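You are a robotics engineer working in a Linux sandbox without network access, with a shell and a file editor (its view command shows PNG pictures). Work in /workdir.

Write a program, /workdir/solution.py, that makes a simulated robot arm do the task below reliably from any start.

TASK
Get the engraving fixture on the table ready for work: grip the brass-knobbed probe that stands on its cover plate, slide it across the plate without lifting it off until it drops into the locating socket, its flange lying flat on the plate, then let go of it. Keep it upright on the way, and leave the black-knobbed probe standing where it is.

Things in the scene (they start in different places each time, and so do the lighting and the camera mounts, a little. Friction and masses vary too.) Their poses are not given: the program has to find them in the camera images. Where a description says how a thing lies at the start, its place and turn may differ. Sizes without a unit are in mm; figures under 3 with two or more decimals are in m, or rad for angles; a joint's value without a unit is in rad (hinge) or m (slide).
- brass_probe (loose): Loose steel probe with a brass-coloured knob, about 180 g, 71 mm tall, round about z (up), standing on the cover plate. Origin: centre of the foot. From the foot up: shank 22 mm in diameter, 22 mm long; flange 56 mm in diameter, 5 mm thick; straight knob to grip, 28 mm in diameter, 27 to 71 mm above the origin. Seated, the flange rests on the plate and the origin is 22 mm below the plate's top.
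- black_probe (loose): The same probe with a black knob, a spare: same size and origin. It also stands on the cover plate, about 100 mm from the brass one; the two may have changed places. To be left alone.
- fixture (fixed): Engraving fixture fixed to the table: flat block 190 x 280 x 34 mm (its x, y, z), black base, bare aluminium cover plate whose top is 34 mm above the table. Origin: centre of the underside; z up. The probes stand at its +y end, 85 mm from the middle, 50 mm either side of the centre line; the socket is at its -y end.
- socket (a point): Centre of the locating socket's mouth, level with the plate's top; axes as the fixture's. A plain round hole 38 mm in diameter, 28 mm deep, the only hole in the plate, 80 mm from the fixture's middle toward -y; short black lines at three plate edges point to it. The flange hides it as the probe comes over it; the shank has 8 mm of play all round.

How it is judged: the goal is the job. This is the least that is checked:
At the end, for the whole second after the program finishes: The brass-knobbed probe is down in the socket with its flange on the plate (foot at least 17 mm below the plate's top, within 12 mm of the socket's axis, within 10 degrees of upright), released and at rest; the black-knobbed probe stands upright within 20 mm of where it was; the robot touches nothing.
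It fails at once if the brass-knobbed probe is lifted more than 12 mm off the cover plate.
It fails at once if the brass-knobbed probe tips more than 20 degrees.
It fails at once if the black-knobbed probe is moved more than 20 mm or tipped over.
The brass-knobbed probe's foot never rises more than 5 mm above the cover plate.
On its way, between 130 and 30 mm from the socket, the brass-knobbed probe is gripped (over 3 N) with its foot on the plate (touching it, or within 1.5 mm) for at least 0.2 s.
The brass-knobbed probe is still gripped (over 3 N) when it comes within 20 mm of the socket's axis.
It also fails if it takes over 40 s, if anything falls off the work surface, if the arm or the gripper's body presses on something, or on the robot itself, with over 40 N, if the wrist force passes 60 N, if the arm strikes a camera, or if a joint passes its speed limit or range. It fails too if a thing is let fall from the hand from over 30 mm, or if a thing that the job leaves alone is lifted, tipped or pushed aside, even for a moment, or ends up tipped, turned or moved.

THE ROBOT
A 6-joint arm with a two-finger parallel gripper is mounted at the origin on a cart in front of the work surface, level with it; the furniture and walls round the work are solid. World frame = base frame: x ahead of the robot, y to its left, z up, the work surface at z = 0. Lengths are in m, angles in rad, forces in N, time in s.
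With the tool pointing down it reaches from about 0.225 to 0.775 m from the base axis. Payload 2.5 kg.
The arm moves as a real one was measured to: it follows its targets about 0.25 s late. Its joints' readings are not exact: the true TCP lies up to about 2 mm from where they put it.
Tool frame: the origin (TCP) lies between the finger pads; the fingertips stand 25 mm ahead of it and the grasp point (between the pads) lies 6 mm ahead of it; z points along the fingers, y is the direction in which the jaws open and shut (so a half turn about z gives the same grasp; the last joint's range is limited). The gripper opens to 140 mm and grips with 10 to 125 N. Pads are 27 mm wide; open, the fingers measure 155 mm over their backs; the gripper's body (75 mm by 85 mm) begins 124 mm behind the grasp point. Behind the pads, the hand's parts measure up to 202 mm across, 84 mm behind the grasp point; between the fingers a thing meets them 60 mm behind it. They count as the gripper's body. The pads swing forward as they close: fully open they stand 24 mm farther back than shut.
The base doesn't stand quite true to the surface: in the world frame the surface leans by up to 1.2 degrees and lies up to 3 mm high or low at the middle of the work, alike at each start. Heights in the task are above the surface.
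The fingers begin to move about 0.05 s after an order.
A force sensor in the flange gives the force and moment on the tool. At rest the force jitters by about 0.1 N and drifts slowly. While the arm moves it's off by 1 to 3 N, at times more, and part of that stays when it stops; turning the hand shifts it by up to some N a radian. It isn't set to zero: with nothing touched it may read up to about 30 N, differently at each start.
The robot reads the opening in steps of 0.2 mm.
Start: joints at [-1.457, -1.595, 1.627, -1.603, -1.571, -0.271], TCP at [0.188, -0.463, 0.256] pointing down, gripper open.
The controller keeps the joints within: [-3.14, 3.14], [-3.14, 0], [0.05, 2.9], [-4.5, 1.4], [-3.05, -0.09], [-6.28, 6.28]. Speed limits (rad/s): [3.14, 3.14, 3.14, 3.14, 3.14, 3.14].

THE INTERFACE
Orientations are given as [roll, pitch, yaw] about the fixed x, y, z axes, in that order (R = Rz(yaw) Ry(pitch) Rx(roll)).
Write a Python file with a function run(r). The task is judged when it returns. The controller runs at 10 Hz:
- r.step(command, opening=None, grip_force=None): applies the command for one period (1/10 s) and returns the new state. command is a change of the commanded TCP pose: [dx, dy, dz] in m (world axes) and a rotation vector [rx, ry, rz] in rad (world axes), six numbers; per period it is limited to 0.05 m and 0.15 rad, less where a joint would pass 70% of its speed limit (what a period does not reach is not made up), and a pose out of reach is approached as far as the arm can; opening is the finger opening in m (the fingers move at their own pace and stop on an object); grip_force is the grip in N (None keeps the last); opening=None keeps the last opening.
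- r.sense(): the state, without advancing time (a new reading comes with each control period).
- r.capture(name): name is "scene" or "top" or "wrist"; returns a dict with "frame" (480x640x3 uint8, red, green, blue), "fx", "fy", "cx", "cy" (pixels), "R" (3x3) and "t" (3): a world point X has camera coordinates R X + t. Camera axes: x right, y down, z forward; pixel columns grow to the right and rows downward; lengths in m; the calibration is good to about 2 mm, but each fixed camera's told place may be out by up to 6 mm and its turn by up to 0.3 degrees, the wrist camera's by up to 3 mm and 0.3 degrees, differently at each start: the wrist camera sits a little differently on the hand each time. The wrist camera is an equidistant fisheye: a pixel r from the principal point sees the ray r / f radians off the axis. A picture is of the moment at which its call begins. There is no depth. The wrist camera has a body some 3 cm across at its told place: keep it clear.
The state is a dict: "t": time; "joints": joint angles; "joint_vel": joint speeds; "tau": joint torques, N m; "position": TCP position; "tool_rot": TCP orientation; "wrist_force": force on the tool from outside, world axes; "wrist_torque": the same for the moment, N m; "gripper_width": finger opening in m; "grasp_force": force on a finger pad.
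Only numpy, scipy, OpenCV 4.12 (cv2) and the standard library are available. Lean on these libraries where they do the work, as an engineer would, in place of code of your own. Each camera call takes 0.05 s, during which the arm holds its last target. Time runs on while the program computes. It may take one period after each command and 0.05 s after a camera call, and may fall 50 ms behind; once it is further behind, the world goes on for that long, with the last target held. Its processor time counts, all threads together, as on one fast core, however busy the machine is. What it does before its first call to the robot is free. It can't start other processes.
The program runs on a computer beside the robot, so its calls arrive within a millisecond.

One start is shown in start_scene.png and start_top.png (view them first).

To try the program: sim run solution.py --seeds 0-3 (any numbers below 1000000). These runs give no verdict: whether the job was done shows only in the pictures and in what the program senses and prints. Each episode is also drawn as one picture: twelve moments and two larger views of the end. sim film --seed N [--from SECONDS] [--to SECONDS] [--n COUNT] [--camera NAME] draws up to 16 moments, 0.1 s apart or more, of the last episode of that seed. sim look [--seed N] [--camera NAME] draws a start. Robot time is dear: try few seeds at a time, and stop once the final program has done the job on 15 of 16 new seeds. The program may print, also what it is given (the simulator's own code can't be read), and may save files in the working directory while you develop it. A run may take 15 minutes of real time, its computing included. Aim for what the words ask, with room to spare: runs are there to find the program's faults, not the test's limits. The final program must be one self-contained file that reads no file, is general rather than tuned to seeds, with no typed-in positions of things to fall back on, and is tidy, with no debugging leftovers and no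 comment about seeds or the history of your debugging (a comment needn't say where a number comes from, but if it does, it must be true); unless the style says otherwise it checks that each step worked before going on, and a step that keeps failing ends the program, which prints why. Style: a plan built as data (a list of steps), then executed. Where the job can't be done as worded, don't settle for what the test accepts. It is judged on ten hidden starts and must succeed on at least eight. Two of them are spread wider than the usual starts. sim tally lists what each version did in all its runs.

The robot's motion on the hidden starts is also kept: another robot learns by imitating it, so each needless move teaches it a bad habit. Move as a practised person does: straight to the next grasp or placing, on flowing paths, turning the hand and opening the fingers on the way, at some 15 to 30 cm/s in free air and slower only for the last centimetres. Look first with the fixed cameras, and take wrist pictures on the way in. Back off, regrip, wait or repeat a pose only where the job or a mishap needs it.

View /workdir/start_scene.png

View /workdir/start_top.png

```bash
cd /workdir; ls -la; sim --help; which sim; python3 -V; nproc
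```

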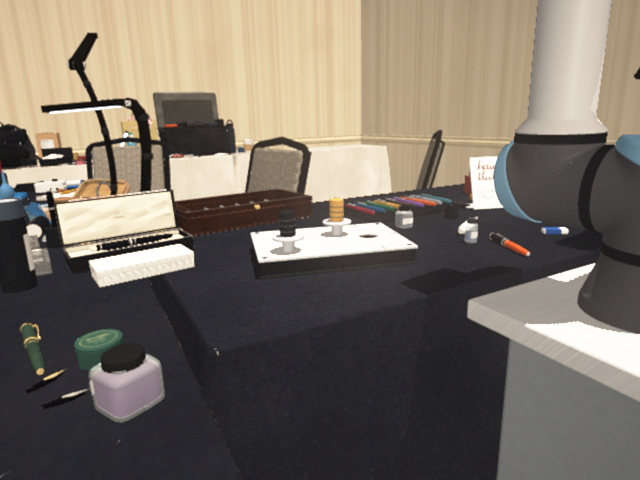

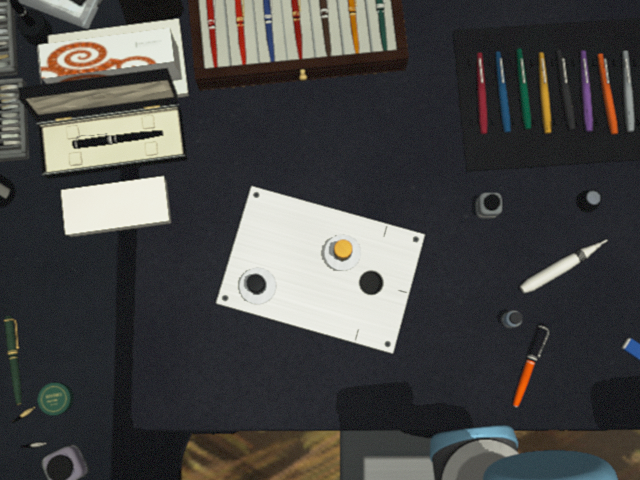

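```text
total 944
drwxr-xr-x  3 agent agent   4096 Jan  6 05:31 .
drwxr-xr-x 23 root  root    4096 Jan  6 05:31 ..
drwxr-xr-x  2 agent agent   4096 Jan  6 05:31 pics
-rw-r--r--  1 agent agent 418551 Jan  1  1970 start_scene.png
-rw-r--r--  1 agent agent 529347 Jan  1  1970 start_top.png
usage: sim [-h] {run,look,film,tally} ...

positional arguments:
  {run,look,film,tally}

options:
  -h, --help            show this help message and exit
/bin/sim
Python 3.13.15
4
```

```bash
cd /workdir; sim run --help; sim look --help; sim film --help; ls pics; for s in 0 1 2 3 4 5; do sim look --seed $s --camera top; done; sim look --seed 0 --camera wrist; sim tally
```

```text
usage: sim run [-h] [--seeds SEEDS] [--film] program

positional arguments:
  program

options:
  -h, --help     show this help message and exit
  --seeds SEEDS
  --film
usage: sim look [-h] [--seed SEED] [--camera CAMERA]

options:
  -h, --help       show this help message and exit
  --seed SEED
  --camera CAMERA
usage: sim film [-h] [--seed SEED] [--from START] [--to STOP] [--n N]
                [--camera CAMERA]

options:
  -h, --help       show this help message and exit
  --seed SEED
  --from START
  --to STOP
  --n N
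  --camera CAMERA
picture: /workdir/pics/look_1.png
picture: /workdir/pics/look_2.png
picture: /workdir/pics/look_3.png
picture: /workdir/pics/look_4.png
picture: /workdir/pics/look_5.png
picture: /workdir/pics/look_6.png
picture: /workdir/pics/look_7.png
no runs yet
```

```bash
cd /workdir; python3 -c "
import cv2,numpy as np
im=[cv2.imread(f'pics/look_{i}.png') for i in range(1,8)]
print([i.shape for i in im])
cv2.imwrite('m.png',np.vstack([np.hstack(im[0:3]),np.hstack(im[3:6])]))"
```

View /workdir/m.png

View /workdir/pics/look_7.png

```text
[(480, 640, 3), (480, 640, 3), (480, 640, 3), (480, 640, 3), (480, 640, 3), (480, 640, 3), (480, 640, 3)]
```

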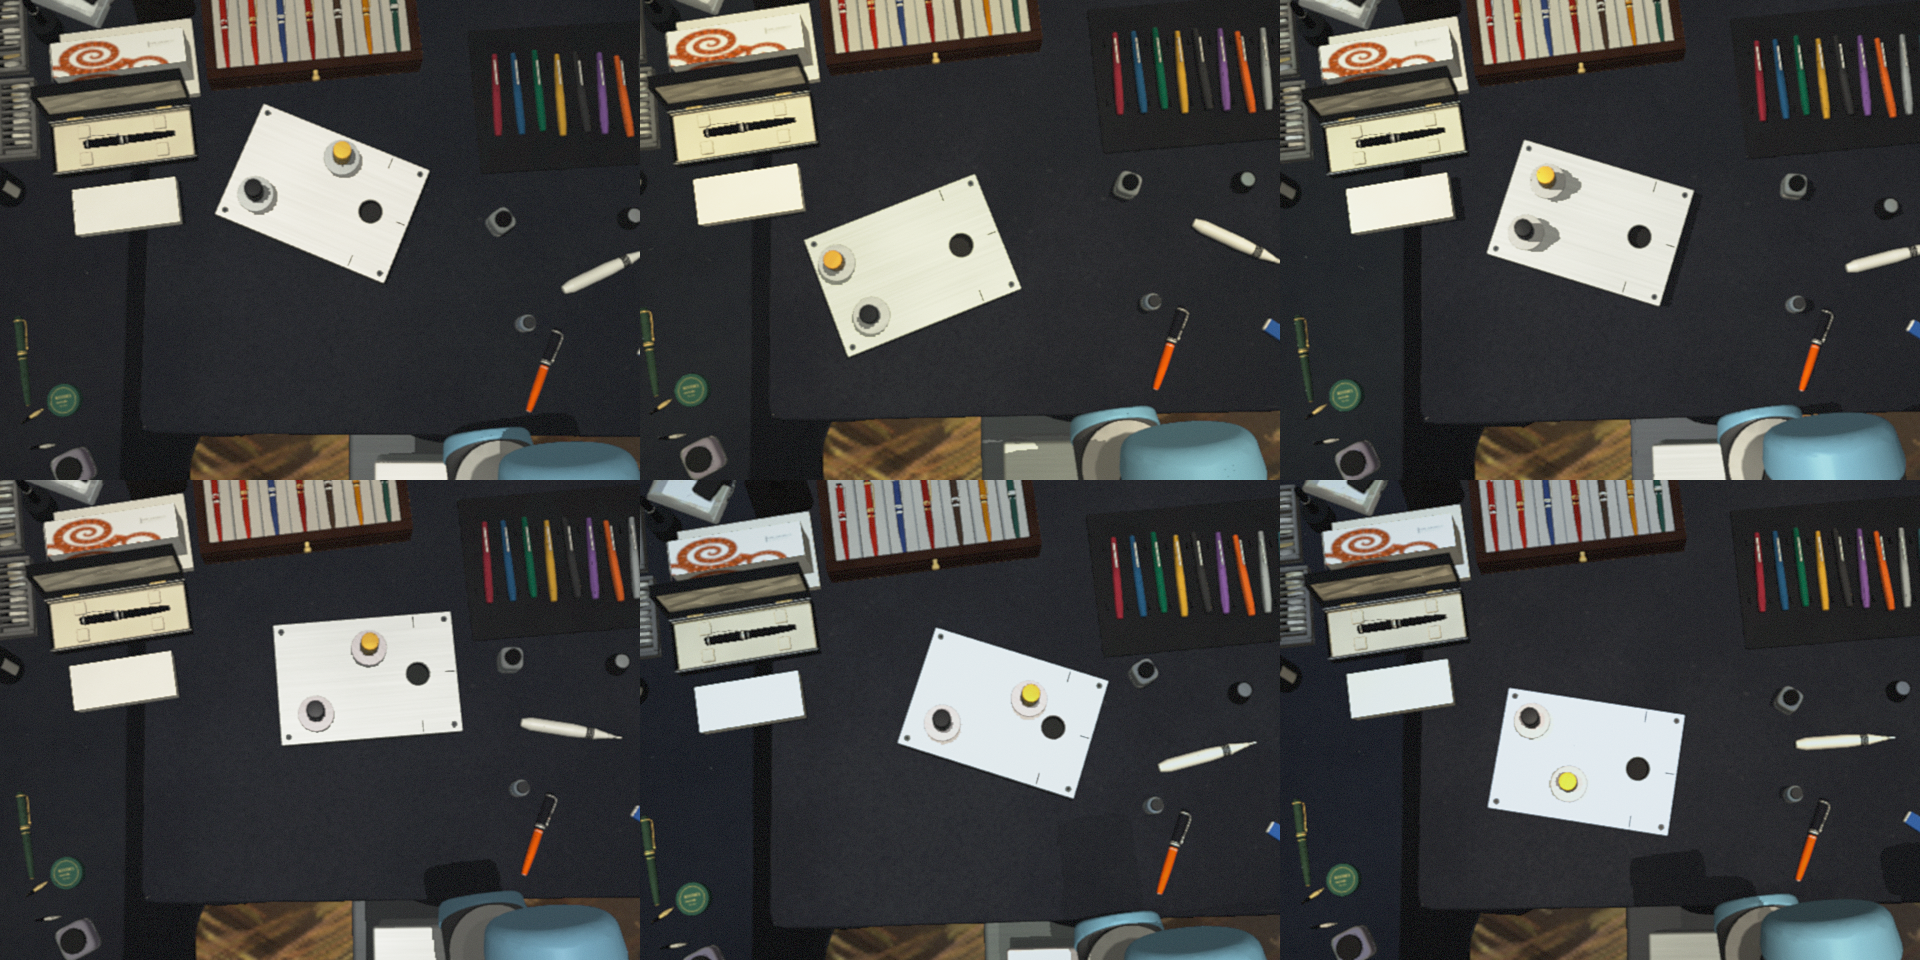

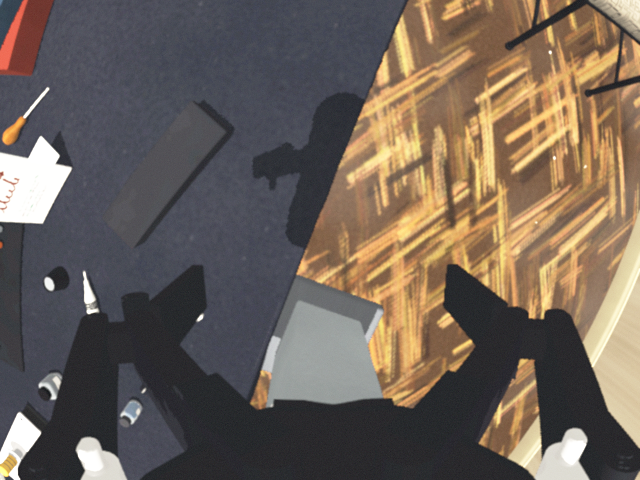

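```bash
cd /workdir; mkdir -p data; cat > grab.py <<'E'
import pickle, os, numpy as np
def run(r):
    s=r.sense()
    d={'state':s}
    for c in ('top','scene','wrist'):
        d[c]=r.capture(c)
    n=len(os.listdir('/workdir/data'))
    pickle.dump(d,open(f'/workdir/data/s{n}.pkl','wb'))
    np.set_printoptions(precision=4,suppress=True)
    if n<2:
        print(s)
    for c in ('top','scene','wrist'):
        k=d[c]; R=np.array(k['R']); t=np.array(k['t'])
        print(c,k['fx'],k['fy'],k['cx'],k['cy'],-R.T@t, R.ravel())
E
sim run grab.py --seeds 0-3; ls data
```

```text
seed 0: ran (1.45 s)
  peaks (forces smoothed over 0.04 s; joint_speed as a share of its limit): {'wrist_N': 0.02, 'joint_speed': 0.0}
  printed:
    top 867.1255047273164 867.1255047273164 326.18689369165065 242.5828692711943 [0.2528 0.2401 1.3462] [ 0.0026 -1.      0.0037 -0.9849 -0.0032 -0.1731  0.1732 -0.0032 -0.9849]
    scene 437.9928624932991 437.9928624932991 317.2099594781398 234.9817675902297 [-0.2545  0.6079  0.2226] [-0.5062 -0.8616 -0.0364 -0.1643  0.1378 -0.9767  0.8466 -0.4885 -0.2113]
    wrist 371.64829954431775 371.64829954431775 320.07277886913056 239.62635924589225 [ 0.2151 -0.5261  0.4539] [-0.927  -0.3751  0.0008 -0.3673  0.908   0.2016 -0.0764  0.1865 -0.9795]
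seed 1: ran (1.45 s)
  peaks (forces smoothed over 0.04 s; joint_speed as a share of its limit): {'wrist_N': 0.02, 'joint_speed': 0.0}
  printed:
    {'t': 0.0, 'joints': array([-1.4573, -1.5945,  1.6272, -1.6035, -1.5708, -0.2713]), 'joint_vel': array([ 0.0001,  0.0002, -0.0006, -0.0003,  0.0017,  0.0009]), 'tau': array([ -0.3504, -22.7029, -23.6991,  -2.6489,  -0.033 ,   0.0099]), 'position': array([ 0.1877, -0.4634,  0.2562]), 'tool_rot': array([ 3.1416, -0.    , -1.186 ]), 'wrist_force': array([ 0.507 , -4.0609, -1.7346]), 'wrist_torque': array([0.0146, 0.0041, 0.005 ]), 'grasp_force': 0.0, 'gripper_width': 0.140049}
    top 867.1255047273164 867.1255047273164 326.18689369165065 242.5828692711943 [0.2527 0.2294 1.3418] [-0.0193 -0.9998  0.0053 -0.9887  0.0182 -0.149   0.1489 -0.0081 -0.9888]
    scene 437.9928624932991 437.9928624932991 317.2099594781398 234.9817675902297 [-0.2383  0.6263  0.2255] [-0.4769 -0.8789 -0.0132 -0.1844  0.1147 -0.9761  0.8594 -0.4631 -0.2167]
    wrist 371.64829954431775 371.64829954431775 320.07277886913056 239.62635924589225 [ 0.2151 -0.526   0.4539] [-0.927  -0.3751  0.0008 -0.3673  0.908   0.2016 -0.0764  0.1865 -0.9795]
seed 2: ran (1.45 s)
  peaks (forces smoothed over 0.04 s; joint_speed as a share of its limit): {'wrist_N': 0.02, 'joint_speed': 0.0}
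  printed:
    top 867.1255047273164 867.1255047273164 326.18689369165065 242.5828692711943 [0.2384 0.2219 1.3704] [-0.029  -0.9996 -0.0062 -0.9852  0.0297 -0.169   0.1691  0.0012 -0.9856]
    scene 437.9928624932991 437.9928624932991 317.2099594781398 234.9817675902297 [-0.2593  0.6076  0.2311] [-0.4898 -0.8718 -0.0066 -0.192   0.1153 -0.9746  0.8504 -0.4761 -0.2238]
    wrist 371.64829954431775 371.64829954431775 320.07277886913056 239.62635924589225 [ 0.2152 -0.526   0.4539] [-0.927  -0.3751  0.0008 -0.3673  0.908   0.2016 -0.0764  0.1865 -0.9795]
seed 3: ran (1.45 s)
  peaks (forces smoothed over 0.04 s; joint_speed as a share of its limit): {'wrist_N': 0.02, 'joint_speed': 0.0}
  printed:
    {'t': 0.0, 'joints': array([-1.4573, -1.5945,  1.6272, -1.6035, -1.5708, -0.2713]), 'joint_vel': array([-0.0002,  0.0006,  0.0004,  0.0003,  0.0003, -0.0005]), 'tau': array([ -0.3617, -22.7282, -23.7072,  -2.6387,  -0.0388,  -0.0016]), 'position': array([ 0.1877, -0.4634,  0.2562]), 'tool_rot': array([ 3.1416, -0.    , -1.186 ]), 'wrist_force': array([1.9659, 0.1509, 0.4937]), 'wrist_torque': array([-0.007 , -0.0249,  0.0201]), 'grasp_force': 0.0, 'gripper_width': 0.140049}
    top 867.1255047273164 867.1255047273164 326.18689369165065 242.5828692711943 [0.2538 0.2214 1.3656] [-0.0123 -0.9999 -0.0031 -0.9877  0.0127 -0.1561  0.1561  0.0011 -0.9877]
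    scene 437.9928624932991 437.9928624932991 317.2099594781398 234.9817675902297 [-0.2498  0.6193  0.2355] [-0.4714 -0.8818  0.0164 -0.1936  0.0853 -0.9774  0.8604 -0.4639 -0.2109]
    wrist 371.64829954431775 371.64829954431775 320.07277886913056 239.62635924589225 [ 0.2151 -0.526   0.4539] [-0.927  -0.3751  0.0008 -0.3673  0.908   0.2016 -0.0764  0.1865 -0.9795]
4 run
s0.pkl
s1.pkl
s2.pkl
s3.pkl
```

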